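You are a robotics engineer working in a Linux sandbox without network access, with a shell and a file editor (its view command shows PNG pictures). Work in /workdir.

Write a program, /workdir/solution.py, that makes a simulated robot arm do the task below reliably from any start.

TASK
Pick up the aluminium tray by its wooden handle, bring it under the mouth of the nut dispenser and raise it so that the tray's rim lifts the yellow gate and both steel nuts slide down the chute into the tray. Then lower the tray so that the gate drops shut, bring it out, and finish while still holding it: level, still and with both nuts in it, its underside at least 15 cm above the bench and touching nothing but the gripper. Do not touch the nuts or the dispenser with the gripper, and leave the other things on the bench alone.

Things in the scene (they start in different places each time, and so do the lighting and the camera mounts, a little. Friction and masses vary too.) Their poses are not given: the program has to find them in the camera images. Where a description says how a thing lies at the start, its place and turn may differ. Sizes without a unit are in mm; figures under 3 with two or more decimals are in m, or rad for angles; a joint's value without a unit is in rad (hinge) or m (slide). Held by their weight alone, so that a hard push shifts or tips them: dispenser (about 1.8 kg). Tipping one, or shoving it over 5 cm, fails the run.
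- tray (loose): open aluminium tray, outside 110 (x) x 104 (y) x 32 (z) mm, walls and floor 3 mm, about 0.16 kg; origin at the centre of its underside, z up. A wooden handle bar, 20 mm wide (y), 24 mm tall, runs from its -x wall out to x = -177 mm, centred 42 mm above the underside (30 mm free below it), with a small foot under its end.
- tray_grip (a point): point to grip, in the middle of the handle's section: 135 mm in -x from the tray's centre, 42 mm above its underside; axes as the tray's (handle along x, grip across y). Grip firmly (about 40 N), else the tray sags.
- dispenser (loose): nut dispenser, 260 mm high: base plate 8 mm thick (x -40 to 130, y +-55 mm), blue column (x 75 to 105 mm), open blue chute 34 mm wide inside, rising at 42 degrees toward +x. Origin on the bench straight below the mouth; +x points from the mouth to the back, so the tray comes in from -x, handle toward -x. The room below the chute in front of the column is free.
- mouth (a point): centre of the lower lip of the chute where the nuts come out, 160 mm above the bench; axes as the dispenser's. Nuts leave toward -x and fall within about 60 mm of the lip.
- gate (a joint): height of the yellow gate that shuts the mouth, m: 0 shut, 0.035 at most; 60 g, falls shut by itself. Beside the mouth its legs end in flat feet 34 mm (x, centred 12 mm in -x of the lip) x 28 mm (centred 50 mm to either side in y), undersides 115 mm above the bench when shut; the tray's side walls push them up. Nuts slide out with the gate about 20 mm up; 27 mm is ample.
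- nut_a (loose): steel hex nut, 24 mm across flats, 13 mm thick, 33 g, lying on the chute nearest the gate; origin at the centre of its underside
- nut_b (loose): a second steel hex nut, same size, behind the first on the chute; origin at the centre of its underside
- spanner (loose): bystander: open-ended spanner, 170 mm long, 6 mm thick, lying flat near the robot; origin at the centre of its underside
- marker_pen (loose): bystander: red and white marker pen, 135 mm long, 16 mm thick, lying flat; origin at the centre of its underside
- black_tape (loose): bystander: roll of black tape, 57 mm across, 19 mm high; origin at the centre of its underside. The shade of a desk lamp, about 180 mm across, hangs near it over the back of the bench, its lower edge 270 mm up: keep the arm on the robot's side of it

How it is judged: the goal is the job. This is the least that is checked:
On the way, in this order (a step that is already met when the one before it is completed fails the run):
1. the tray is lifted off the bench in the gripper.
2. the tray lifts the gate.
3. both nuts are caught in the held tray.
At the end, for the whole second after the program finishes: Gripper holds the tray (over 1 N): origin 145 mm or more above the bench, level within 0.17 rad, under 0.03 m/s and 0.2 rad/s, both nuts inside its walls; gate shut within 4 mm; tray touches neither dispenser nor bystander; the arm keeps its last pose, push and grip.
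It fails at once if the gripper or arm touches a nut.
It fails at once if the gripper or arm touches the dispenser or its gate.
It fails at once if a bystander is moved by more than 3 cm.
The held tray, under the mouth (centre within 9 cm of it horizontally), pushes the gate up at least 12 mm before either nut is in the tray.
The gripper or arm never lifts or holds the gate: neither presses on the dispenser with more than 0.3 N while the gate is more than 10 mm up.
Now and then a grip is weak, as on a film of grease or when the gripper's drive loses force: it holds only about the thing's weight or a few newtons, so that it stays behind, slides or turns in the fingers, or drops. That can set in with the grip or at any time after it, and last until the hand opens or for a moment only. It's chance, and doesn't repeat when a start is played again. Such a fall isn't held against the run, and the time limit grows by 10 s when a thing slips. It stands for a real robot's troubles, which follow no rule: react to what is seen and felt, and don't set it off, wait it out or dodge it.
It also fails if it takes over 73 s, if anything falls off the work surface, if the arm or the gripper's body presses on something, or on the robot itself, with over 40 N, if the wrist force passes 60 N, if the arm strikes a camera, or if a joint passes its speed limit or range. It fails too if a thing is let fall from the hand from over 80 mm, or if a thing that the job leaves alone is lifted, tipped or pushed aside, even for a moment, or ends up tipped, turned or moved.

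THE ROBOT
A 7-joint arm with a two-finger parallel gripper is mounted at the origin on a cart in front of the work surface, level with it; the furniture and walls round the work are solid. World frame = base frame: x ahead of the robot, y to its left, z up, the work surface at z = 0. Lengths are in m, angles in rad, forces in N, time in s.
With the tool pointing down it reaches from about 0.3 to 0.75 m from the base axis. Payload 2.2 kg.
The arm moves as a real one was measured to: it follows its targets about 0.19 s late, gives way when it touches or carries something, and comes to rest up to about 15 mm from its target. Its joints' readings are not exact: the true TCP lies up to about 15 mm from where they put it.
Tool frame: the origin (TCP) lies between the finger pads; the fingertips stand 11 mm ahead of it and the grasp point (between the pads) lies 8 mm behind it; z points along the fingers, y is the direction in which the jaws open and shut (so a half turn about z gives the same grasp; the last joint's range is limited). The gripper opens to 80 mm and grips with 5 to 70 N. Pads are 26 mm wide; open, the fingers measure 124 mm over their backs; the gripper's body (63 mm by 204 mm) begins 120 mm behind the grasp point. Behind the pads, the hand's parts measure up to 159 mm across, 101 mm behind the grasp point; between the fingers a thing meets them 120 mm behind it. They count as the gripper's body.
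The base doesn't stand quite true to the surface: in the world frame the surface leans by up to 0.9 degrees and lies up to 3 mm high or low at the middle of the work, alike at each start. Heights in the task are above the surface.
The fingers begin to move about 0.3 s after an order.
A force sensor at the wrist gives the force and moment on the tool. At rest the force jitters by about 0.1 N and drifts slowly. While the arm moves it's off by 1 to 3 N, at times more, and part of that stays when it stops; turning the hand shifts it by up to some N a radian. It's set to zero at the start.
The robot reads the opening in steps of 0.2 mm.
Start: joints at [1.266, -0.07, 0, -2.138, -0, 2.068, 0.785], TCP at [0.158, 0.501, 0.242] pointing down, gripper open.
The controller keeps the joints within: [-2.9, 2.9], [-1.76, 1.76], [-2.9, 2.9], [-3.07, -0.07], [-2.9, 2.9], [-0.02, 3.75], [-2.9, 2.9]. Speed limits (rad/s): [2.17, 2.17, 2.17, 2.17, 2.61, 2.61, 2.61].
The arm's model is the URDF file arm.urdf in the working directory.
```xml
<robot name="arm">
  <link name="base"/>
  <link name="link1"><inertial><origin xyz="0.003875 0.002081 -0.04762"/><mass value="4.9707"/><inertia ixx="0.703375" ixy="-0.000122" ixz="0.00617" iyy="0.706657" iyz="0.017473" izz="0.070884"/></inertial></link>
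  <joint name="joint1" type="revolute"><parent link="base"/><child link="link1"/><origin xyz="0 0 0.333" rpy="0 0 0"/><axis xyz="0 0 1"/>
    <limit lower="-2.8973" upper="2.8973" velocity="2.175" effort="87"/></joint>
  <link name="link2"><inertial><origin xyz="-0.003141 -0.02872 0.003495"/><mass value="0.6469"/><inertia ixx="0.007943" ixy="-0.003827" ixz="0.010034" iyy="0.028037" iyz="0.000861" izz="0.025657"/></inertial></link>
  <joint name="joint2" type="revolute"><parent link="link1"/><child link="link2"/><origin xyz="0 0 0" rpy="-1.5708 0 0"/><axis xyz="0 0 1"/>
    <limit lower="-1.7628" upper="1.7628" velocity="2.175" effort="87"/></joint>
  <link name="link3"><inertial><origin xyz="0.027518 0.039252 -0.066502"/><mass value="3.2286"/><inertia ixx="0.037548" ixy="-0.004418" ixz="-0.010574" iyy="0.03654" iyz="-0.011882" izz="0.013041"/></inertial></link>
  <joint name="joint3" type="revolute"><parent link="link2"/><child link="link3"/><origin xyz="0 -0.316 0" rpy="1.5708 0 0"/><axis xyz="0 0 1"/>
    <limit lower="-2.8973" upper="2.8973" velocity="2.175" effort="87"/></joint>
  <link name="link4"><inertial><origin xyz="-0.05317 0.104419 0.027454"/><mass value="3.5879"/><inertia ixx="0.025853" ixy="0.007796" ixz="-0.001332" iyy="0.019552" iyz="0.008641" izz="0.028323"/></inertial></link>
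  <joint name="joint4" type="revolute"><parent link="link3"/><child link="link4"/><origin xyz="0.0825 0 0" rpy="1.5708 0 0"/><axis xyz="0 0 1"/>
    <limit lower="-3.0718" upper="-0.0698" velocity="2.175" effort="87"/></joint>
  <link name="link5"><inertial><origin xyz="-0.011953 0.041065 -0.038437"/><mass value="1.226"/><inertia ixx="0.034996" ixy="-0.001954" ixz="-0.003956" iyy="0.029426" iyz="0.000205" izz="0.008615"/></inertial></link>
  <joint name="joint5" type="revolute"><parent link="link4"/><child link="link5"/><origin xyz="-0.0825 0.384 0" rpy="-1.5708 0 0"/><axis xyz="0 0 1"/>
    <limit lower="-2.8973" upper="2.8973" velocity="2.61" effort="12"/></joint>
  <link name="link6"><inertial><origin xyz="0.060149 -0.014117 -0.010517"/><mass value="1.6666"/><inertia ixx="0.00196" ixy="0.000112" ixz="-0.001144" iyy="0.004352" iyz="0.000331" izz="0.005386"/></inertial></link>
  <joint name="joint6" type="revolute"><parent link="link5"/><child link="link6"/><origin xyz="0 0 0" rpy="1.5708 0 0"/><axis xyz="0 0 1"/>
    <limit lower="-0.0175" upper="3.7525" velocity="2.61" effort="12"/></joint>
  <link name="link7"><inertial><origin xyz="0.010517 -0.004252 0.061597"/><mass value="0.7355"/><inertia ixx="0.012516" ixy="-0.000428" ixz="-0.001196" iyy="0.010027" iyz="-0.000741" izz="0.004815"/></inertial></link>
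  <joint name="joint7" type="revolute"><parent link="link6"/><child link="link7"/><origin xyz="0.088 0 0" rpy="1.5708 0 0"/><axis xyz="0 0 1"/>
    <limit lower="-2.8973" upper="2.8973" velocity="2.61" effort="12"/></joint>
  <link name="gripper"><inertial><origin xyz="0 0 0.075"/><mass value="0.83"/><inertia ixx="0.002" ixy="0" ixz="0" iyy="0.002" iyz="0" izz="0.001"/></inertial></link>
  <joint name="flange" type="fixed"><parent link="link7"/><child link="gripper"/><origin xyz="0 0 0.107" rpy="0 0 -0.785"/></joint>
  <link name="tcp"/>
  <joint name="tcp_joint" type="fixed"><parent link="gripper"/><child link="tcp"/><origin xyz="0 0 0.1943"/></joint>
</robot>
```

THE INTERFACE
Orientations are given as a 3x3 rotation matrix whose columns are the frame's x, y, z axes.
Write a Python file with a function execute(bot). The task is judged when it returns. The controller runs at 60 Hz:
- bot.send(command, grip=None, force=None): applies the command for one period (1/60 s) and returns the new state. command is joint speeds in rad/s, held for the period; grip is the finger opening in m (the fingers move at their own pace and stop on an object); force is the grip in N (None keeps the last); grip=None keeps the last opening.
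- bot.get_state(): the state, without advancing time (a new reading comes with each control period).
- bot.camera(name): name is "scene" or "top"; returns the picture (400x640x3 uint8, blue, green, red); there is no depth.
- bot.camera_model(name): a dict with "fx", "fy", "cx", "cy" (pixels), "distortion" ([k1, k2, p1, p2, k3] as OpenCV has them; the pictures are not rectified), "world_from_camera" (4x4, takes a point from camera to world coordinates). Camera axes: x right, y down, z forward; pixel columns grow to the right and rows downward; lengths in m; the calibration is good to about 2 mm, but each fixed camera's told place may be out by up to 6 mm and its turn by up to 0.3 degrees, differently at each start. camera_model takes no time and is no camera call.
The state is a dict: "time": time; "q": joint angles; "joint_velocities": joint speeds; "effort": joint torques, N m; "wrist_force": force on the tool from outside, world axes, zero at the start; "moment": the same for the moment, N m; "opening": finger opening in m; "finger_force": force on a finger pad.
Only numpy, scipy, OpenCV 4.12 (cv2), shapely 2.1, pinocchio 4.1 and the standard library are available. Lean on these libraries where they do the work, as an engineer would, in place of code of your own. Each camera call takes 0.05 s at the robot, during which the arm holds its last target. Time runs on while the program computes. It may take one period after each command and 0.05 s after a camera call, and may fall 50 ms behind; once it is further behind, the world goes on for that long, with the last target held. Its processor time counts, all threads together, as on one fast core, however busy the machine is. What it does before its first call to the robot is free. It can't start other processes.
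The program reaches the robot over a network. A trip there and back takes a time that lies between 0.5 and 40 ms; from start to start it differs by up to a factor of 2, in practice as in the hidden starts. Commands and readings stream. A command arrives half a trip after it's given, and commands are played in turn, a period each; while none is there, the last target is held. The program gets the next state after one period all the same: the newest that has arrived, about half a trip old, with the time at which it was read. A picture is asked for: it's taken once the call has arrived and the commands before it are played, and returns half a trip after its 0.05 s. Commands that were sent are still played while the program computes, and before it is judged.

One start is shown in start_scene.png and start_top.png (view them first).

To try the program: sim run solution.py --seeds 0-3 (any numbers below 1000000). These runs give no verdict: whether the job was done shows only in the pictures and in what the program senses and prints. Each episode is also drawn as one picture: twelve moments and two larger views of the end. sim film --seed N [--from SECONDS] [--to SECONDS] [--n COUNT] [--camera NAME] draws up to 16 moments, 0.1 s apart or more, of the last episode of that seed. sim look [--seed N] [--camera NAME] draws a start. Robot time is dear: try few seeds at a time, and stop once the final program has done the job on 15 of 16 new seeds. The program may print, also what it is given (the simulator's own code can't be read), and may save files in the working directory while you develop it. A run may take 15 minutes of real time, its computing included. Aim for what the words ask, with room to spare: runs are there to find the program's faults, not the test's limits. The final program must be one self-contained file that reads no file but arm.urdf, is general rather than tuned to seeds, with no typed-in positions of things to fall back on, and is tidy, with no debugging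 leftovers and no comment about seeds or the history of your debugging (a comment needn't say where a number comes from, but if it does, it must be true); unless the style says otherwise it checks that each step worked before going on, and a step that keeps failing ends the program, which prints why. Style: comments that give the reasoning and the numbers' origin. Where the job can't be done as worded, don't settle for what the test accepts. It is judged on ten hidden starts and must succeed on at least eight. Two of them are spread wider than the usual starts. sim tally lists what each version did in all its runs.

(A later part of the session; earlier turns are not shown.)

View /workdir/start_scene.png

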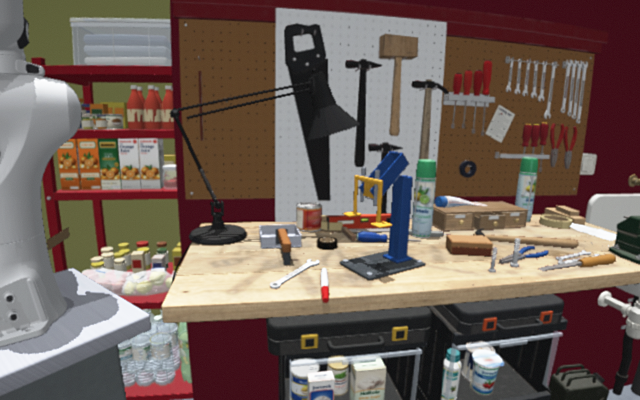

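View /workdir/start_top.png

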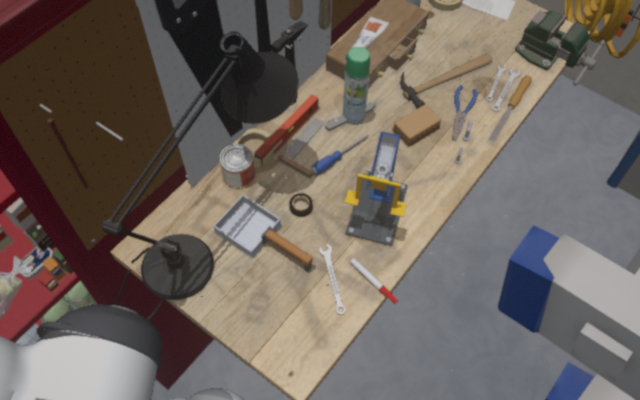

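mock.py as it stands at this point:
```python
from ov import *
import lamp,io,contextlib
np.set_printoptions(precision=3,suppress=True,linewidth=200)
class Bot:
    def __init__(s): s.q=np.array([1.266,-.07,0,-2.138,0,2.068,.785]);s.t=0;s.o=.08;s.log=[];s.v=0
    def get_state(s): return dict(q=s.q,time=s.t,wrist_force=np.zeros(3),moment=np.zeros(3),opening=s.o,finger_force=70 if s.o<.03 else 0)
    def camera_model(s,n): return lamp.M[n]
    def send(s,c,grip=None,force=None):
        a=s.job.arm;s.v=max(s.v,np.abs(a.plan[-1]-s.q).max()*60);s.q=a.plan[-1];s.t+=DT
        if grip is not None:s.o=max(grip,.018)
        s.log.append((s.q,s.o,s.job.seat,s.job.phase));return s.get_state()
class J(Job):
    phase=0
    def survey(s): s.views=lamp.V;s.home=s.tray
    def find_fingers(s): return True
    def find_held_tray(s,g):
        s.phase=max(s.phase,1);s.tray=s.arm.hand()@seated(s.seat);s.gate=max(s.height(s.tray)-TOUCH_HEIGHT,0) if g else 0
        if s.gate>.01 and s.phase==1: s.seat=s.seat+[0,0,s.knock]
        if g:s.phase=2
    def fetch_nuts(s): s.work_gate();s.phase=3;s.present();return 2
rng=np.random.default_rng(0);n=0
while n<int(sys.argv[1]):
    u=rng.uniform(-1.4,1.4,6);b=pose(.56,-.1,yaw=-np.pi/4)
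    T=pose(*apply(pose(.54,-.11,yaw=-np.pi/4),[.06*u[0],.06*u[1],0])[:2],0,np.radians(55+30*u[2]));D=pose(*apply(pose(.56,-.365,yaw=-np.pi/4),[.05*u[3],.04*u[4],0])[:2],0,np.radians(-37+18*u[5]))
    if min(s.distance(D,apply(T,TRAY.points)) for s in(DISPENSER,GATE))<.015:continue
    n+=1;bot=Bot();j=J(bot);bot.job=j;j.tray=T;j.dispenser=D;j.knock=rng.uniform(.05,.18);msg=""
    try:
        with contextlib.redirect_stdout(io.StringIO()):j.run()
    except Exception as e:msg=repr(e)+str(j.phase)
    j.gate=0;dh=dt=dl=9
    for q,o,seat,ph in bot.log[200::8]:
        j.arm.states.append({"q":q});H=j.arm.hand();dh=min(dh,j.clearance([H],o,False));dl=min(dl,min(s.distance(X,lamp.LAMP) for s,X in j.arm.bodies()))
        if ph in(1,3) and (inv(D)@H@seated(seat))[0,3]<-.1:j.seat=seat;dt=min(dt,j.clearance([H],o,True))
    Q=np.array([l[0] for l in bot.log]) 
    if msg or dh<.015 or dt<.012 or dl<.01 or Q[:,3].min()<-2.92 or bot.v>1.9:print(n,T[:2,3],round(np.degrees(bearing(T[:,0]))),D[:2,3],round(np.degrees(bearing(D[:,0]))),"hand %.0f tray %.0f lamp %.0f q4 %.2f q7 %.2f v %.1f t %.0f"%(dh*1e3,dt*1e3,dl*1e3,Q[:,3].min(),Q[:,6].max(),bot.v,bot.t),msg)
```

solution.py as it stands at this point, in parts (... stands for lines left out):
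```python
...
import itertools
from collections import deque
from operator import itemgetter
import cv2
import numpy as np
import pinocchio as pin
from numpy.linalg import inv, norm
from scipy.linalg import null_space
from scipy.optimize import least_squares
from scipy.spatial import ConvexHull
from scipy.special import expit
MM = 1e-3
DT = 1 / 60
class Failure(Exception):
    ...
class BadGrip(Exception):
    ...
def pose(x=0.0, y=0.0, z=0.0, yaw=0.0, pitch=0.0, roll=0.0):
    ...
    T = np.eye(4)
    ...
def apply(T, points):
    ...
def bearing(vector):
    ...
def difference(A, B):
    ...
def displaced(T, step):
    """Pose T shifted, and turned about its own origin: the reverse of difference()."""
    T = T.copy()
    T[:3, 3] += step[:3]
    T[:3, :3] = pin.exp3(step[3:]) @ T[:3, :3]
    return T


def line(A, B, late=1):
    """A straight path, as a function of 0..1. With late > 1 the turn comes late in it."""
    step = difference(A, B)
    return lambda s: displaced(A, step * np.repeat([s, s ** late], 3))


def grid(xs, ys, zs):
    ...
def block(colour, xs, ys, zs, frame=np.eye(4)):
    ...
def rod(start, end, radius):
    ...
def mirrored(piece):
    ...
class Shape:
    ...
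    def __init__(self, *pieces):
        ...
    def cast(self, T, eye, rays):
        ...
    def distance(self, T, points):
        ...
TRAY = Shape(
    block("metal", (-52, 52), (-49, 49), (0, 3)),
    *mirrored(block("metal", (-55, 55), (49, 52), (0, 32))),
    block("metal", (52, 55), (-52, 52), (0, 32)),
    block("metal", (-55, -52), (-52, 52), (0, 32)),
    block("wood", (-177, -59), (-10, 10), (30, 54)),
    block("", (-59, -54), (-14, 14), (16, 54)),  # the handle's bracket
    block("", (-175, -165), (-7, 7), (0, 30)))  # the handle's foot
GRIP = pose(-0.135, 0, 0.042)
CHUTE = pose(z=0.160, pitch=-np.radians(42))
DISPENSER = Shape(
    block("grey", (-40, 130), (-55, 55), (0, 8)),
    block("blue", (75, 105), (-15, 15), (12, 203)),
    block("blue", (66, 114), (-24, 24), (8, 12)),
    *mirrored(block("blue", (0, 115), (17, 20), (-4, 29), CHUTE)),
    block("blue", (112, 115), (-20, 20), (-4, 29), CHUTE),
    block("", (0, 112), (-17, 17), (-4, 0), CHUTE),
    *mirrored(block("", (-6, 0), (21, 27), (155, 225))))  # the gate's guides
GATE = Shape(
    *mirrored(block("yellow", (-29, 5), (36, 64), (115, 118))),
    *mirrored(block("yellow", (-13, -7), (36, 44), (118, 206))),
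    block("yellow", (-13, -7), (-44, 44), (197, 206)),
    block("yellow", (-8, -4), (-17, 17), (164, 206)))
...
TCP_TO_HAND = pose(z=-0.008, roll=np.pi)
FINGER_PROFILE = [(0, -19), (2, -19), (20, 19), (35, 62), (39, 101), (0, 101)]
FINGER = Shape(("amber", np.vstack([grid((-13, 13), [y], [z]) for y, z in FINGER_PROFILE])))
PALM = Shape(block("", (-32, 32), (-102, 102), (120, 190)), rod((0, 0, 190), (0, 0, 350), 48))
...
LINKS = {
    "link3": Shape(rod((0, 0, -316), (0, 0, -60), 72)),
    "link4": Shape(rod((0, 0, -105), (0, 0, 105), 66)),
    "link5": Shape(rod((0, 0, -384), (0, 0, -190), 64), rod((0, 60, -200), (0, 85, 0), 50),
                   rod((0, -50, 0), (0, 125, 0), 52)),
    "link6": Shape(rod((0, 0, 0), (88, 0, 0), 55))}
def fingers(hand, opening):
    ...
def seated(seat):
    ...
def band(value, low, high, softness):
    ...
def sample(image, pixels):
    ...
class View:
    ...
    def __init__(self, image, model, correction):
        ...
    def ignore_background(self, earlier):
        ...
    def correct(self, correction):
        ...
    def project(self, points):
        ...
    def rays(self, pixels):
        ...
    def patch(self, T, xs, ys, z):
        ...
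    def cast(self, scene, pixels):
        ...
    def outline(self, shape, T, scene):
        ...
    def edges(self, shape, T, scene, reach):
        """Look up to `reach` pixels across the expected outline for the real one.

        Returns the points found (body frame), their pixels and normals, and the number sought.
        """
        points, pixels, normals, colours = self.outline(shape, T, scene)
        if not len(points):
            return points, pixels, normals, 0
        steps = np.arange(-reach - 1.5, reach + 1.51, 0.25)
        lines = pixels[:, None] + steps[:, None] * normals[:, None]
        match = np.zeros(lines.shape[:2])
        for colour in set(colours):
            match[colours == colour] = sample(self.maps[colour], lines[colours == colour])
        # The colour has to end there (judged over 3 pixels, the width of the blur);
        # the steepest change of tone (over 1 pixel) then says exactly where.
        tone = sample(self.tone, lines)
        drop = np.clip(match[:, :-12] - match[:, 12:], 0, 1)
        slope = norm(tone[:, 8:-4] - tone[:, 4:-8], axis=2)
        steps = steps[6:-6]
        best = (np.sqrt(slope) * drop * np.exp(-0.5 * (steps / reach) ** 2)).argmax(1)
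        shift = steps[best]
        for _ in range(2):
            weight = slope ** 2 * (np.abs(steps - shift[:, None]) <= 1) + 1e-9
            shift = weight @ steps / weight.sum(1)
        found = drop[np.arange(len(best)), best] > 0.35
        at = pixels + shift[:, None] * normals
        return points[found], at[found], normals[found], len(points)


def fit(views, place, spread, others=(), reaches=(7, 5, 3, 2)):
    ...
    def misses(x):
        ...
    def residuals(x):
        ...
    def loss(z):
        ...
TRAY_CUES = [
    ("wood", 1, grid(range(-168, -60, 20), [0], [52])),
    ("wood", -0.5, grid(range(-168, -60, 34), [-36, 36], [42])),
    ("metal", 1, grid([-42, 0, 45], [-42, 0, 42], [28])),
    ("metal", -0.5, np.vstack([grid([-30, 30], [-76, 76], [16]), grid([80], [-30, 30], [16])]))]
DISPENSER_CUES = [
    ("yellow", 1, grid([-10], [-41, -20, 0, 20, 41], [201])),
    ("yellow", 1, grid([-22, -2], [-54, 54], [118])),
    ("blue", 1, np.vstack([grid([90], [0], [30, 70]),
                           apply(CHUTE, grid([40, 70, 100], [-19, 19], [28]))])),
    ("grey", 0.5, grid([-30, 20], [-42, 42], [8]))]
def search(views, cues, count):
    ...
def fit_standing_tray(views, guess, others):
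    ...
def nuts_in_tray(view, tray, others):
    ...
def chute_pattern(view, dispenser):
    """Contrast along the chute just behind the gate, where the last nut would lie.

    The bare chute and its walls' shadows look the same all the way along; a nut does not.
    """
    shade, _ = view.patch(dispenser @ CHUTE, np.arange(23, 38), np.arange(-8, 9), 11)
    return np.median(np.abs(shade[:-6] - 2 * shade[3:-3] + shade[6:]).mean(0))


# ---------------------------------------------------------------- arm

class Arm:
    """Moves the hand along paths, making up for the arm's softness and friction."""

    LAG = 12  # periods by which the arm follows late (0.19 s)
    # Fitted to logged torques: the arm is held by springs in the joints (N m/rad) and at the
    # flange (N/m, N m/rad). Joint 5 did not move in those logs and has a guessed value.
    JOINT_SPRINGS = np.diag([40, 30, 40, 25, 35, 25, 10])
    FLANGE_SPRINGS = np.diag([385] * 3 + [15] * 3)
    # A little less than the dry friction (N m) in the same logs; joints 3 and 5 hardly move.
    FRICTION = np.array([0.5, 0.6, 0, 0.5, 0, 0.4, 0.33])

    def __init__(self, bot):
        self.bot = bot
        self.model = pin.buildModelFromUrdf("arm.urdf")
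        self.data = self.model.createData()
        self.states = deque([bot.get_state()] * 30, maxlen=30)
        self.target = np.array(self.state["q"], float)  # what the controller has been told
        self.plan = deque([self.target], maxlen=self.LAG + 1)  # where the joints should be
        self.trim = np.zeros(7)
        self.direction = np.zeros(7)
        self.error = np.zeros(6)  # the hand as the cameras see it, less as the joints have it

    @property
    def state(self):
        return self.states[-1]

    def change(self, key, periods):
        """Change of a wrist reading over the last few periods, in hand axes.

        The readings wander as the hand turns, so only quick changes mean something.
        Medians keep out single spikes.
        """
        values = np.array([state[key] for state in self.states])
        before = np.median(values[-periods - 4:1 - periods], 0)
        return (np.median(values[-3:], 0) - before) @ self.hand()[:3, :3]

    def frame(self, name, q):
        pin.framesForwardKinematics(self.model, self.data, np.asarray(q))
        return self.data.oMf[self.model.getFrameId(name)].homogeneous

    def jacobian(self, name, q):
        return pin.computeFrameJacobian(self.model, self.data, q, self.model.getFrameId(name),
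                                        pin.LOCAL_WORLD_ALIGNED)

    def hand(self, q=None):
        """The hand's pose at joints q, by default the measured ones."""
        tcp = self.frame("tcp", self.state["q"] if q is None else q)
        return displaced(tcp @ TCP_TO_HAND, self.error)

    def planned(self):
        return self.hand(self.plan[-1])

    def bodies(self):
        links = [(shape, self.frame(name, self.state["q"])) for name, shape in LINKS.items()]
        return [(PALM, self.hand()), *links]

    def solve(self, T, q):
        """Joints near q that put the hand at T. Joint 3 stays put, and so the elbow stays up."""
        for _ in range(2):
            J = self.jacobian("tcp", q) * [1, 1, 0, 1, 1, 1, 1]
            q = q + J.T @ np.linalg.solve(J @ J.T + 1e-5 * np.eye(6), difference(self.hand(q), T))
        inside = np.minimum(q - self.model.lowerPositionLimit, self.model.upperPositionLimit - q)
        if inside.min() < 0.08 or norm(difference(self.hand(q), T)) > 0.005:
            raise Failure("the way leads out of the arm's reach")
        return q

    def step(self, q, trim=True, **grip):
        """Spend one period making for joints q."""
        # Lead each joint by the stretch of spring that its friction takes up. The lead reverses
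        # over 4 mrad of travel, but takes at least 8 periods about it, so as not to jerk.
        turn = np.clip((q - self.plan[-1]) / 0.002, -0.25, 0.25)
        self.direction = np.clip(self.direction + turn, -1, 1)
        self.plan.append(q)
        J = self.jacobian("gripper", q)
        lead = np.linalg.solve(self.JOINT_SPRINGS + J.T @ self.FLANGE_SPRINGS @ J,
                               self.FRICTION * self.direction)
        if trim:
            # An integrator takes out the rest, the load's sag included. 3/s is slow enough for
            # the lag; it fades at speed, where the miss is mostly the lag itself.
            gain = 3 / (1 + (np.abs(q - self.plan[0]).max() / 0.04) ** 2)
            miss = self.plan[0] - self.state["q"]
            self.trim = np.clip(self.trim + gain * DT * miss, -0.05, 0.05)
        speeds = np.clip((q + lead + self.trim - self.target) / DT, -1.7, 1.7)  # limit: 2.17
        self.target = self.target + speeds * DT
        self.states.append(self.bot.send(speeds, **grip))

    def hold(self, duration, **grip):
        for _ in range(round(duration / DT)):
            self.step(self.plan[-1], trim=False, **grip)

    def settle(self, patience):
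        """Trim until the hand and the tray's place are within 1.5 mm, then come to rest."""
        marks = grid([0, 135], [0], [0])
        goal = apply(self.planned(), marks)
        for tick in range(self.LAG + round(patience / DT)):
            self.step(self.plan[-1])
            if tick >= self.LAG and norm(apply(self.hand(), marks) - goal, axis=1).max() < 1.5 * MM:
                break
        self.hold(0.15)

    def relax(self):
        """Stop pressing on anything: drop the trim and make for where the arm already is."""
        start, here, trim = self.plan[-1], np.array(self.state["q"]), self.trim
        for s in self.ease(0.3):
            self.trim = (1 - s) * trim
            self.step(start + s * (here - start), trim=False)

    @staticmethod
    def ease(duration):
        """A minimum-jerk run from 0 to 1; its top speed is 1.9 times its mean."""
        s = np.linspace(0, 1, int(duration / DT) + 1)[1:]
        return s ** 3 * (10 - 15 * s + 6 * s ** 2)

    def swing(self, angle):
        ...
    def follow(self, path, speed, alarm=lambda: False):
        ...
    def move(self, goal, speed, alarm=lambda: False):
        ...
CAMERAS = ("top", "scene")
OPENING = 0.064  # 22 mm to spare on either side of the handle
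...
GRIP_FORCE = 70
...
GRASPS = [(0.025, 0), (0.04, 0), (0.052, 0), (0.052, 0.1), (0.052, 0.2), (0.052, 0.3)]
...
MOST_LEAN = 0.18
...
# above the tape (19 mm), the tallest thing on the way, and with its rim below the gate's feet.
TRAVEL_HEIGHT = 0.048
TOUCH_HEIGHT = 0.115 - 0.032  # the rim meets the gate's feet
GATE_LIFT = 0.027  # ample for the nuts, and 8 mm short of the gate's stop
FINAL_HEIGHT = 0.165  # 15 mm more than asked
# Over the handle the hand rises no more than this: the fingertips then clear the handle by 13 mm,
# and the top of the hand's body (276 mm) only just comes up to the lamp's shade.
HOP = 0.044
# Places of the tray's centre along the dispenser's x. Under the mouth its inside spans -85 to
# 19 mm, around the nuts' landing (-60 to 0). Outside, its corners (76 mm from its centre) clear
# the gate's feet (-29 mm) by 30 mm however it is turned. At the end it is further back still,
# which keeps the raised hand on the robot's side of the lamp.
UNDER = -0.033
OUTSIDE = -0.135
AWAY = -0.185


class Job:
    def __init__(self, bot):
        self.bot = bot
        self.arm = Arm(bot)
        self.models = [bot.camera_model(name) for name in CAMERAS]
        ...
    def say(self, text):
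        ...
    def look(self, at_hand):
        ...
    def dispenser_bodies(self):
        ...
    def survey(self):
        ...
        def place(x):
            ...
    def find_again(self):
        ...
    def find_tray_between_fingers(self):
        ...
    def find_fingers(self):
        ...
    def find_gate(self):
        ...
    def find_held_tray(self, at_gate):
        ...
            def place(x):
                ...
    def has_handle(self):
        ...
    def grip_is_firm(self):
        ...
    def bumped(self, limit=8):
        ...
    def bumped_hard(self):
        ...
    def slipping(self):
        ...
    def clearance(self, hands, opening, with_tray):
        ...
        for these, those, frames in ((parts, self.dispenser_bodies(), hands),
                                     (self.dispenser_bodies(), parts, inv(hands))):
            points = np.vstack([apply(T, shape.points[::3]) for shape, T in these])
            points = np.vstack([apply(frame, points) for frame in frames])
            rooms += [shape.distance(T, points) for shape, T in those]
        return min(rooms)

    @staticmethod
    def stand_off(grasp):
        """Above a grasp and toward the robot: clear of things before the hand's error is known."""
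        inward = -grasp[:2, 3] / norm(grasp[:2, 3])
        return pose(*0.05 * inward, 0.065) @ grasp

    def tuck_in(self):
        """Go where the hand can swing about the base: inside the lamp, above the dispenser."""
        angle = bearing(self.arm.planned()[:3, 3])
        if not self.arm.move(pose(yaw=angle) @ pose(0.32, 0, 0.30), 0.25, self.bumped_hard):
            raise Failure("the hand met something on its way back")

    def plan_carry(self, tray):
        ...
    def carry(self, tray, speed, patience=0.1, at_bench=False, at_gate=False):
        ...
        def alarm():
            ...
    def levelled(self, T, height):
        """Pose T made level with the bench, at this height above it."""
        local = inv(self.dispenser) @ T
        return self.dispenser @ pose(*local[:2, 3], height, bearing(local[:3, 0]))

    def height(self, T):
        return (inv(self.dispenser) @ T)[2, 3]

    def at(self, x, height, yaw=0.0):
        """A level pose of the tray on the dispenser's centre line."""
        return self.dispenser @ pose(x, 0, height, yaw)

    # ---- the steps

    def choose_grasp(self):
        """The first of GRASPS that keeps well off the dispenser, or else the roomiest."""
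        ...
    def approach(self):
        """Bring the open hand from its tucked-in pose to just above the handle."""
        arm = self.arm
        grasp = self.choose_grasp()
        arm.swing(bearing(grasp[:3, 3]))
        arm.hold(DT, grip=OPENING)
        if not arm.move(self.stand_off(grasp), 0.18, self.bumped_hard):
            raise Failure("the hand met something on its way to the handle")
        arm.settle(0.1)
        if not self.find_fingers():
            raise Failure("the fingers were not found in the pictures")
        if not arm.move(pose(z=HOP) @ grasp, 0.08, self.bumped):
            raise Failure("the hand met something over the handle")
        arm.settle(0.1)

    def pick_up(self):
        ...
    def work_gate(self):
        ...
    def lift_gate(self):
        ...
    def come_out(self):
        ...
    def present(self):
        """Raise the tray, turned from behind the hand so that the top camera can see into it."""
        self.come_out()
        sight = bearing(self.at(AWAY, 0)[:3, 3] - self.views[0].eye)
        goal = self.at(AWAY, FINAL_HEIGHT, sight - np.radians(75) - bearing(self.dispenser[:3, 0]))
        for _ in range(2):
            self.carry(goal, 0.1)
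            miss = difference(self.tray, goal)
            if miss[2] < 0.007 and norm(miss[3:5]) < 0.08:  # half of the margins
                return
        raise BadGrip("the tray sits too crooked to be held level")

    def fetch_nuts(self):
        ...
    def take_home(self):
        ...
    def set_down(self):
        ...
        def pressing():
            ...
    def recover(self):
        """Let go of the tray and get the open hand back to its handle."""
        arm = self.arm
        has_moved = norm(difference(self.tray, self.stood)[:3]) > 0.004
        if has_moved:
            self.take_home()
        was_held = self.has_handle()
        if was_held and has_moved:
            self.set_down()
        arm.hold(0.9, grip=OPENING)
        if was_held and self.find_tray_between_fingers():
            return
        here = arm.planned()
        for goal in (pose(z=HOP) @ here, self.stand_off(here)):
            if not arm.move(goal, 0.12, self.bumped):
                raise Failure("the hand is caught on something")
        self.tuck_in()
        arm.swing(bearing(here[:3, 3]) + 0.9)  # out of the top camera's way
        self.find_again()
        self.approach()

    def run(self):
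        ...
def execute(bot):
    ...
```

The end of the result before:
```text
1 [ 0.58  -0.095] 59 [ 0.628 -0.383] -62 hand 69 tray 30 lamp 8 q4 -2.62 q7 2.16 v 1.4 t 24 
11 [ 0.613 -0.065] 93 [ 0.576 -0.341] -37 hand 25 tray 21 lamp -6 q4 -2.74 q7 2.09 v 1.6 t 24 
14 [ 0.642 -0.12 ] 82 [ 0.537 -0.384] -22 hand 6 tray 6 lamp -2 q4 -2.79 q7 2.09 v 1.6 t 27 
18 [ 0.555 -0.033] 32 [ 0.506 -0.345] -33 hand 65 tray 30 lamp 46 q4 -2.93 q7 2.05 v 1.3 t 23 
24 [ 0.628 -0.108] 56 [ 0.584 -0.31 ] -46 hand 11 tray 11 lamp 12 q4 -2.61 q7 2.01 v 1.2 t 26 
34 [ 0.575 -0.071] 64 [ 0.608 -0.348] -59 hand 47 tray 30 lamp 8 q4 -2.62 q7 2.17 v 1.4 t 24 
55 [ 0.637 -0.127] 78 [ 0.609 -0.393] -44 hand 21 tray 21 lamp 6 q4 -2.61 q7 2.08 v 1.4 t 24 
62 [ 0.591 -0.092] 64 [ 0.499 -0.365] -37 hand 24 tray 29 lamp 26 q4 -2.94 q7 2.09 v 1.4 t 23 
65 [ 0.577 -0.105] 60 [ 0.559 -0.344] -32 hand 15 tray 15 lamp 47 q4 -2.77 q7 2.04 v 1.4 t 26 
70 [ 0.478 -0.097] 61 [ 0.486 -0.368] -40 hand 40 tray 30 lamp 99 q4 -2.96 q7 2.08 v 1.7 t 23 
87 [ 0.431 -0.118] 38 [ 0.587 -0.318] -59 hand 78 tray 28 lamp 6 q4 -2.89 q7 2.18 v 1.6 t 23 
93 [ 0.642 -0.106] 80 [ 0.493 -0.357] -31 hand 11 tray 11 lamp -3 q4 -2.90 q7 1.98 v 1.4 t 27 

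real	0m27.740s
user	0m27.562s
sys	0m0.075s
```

```bash
cd /workdir; python3 - <<'E'
s=open("solution.py").read()
def rep(a,b,n=1):
    global s
    assert s.count(a)==n,(a,s.count(a)); s=s.replace(a,b)
def between(a,b,new):
    global s
    i=s.index(a);j=s.index(b,i);s=s[:i]+new+s[j:]
rep(''' At the end it is further back still,
# which keeps the raised hand on the robot's side of the lamp.''','')
rep("AWAY = -0.185\n","")
rep('''def line(A, B''','''def drawn_in(T, inward, up=0.0):
    """Pose T moved toward the robot's base, and up."""
    return pose(*-inward * T[:2, 3] / norm(T[:2, 3]), up) @ T


def line(A, B''')
between("    @staticmethod\n    def stand_off","    def tuck_in","")
rep("self.stand_off(grasp)","drawn_in(grasp, *STAND_OFF)");rep("self.stand_off(here)","drawn_in(here, *STAND_OFF)")
rep("HOP = 0.044\n","HOP = 0.044\n# It gets there from this far toward the robot and up, which is safe before its error is known.\nSTAND_OFF = 0.05, 0.065\n")
between("        sight = bearing(self.at(AWAY","        for _ in range(2):\n            self.carry(goal",'''        goal = drawn_in(self.at(OUTSIDE, FINAL_HEIGHT), 0.05)  # and so away from the lamp
        sight = bearing(goal[:3, 3] - self.views[0].eye)
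        goal = self.levelled(pose(*goal[:3, 3], sight - np.radians(75)), FINAL_HEIGHT)
''')
rep('''height, yaw=0.0):
        """A level pose of the tray on the dispenser's centre line."""
        return self.dispenser @ pose(x, 0, height, yaw)''','''height):
        """A level pose of the tray on the dispenser's centre line."""
        return self.dispenser @ pose(x, 0, height)''')
open("solution.py","w").write(s)
s=open("mock.py").read()
s=s.replace("for q,o,seat,ph in bot.log[200::8]:","tr=[]\n    for q,o,seat,ph in bot.log[200::8]:").replace("        if ph in(1,3)","        tr.append((dh,dl,ph,o,H[2,3]))\n        if ph in(1,3)")
s=s.replace("bot.t),msg)","bot.t),msg,*[np.array(tr[int(np.argmin([x[k] for x in tr]))][2:]) for k in(0,1)],j.seat)")
open("mock.py","w").write(s)
E
OMP_NUM_THREADS=1 python3 mock.py 150
```

```text
11 [ 0.613 -0.065] 93 [ 0.576 -0.341] -37 hand 25 tray 21 lamp -6 q4 -2.74 q7 2.08 v 1.6 t 24  [1.    0.018 0.09 ] [0.    0.064 0.112] [-0.025 -0.     0.119]
14 [ 0.642 -0.12 ] 82 [ 0.537 -0.384] -22 hand 6 tray 6 lamp -2 q4 -2.79 q7 2.10 v 1.6 t 27  [1.    0.018 0.09 ] [0.    0.064 0.107] [-0.025 -0.     0.17 ]
18 [ 0.555 -0.033] 32 [ 0.506 -0.345] -33 hand 65 tray 30 lamp 46 q4 -2.93 q7 2.05 v 1.3 t 23  [0.    0.018 0.043] [0.    0.064 0.087] [-0.025 -0.     0.122]
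24 [ 0.628 -0.108] 56 [ 0.584 -0.31 ] -46 hand 11 tray 11 lamp 12 q4 -2.61 q7 1.99 v 1.2 t 26  [1.    0.018 0.09 ] [0.    0.064 0.093] [-0.052 -0.     0.074]
55 [ 0.637 -0.127] 78 [ 0.609 -0.393] -44 hand 21 tray 21 lamp 6 q4 -2.61 q7 2.08 v 1.4 t 24  [1.    0.018 0.09 ] [0.    0.064 0.1  ] [-0.025 -0.     0.119]
62 [ 0.591 -0.092] 64 [ 0.499 -0.365] -37 hand 24 tray 29 lamp 26 q4 -2.94 q7 2.09 v 1.4 t 23  [1.    0.018 0.09 ] [0.    0.018 0.089] [-0.025 -0.     0.156]
65 [ 0.577 -0.105] 60 [ 0.559 -0.344] -32 hand 15 tray 15 lamp 47 q4 -2.77 q7 2.04 v 1.4 t 26  [1.    0.018 0.09 ] [0.    0.018 0.087] [-0.025 -0.     0.094]
70 [ 0.478 -0.097] 61 [ 0.486 -0.368] -40 hand 40 tray 30 lamp 99 q4 -2.96 q7 2.07 v 1.7 t 23  [1.    0.018 0.09 ] [0.    0.018 0.089] [-0.025 -0.     0.149]
93 [ 0.642 -0.106] 80 [ 0.493 -0.357] -31 hand 11 tray 11 lamp -3 q4 -2.90 q7 1.98 v 1.4 t 27  [1.    0.018 0.09 ] [0.    0.064 0.112] [-0.025 -0.     0.085]
118 [ 0.551 -0.084] 14 [ 0.51  -0.348] -28 hand 57 tray 30 lamp 61 q4 -2.92 q7 2.07 v 1.5 t 23  [0.    0.018 0.047] [0.    0.064 0.08 ] [-0.025 -0.     0.142]
123 [ 0.614 -0.079] 66 [ 0.537 -0.333] -23 hand 7 tray 30 lamp 14 q4 -2.87 q7 2.08 v 1.5 t 25  [1.    0.018 0.09 ] [0.    0.064 0.092] [-0.025 -0.     0.143]
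134 [ 0.57  -0.102] 51 [ 0.505 -0.343] -36 hand 17 tray 17 lamp 70 q4 -2.93 q7 2.04 v 1.3 t 26  [1.    0.018 0.09 ] [0.    0.018 0.043] [-0.025 -0.     0.115]
140 [ 0.491 -0.155] 61 [ 0.492 -0.353] -22 hand 10 tray 10 lamp 69 q4 -2.61 q7 1.68 v 1.3 t 26  [1.    0.018 0.09 ] [0.    0.064 0.062] [-0.051 -0.01  -0.118]
```

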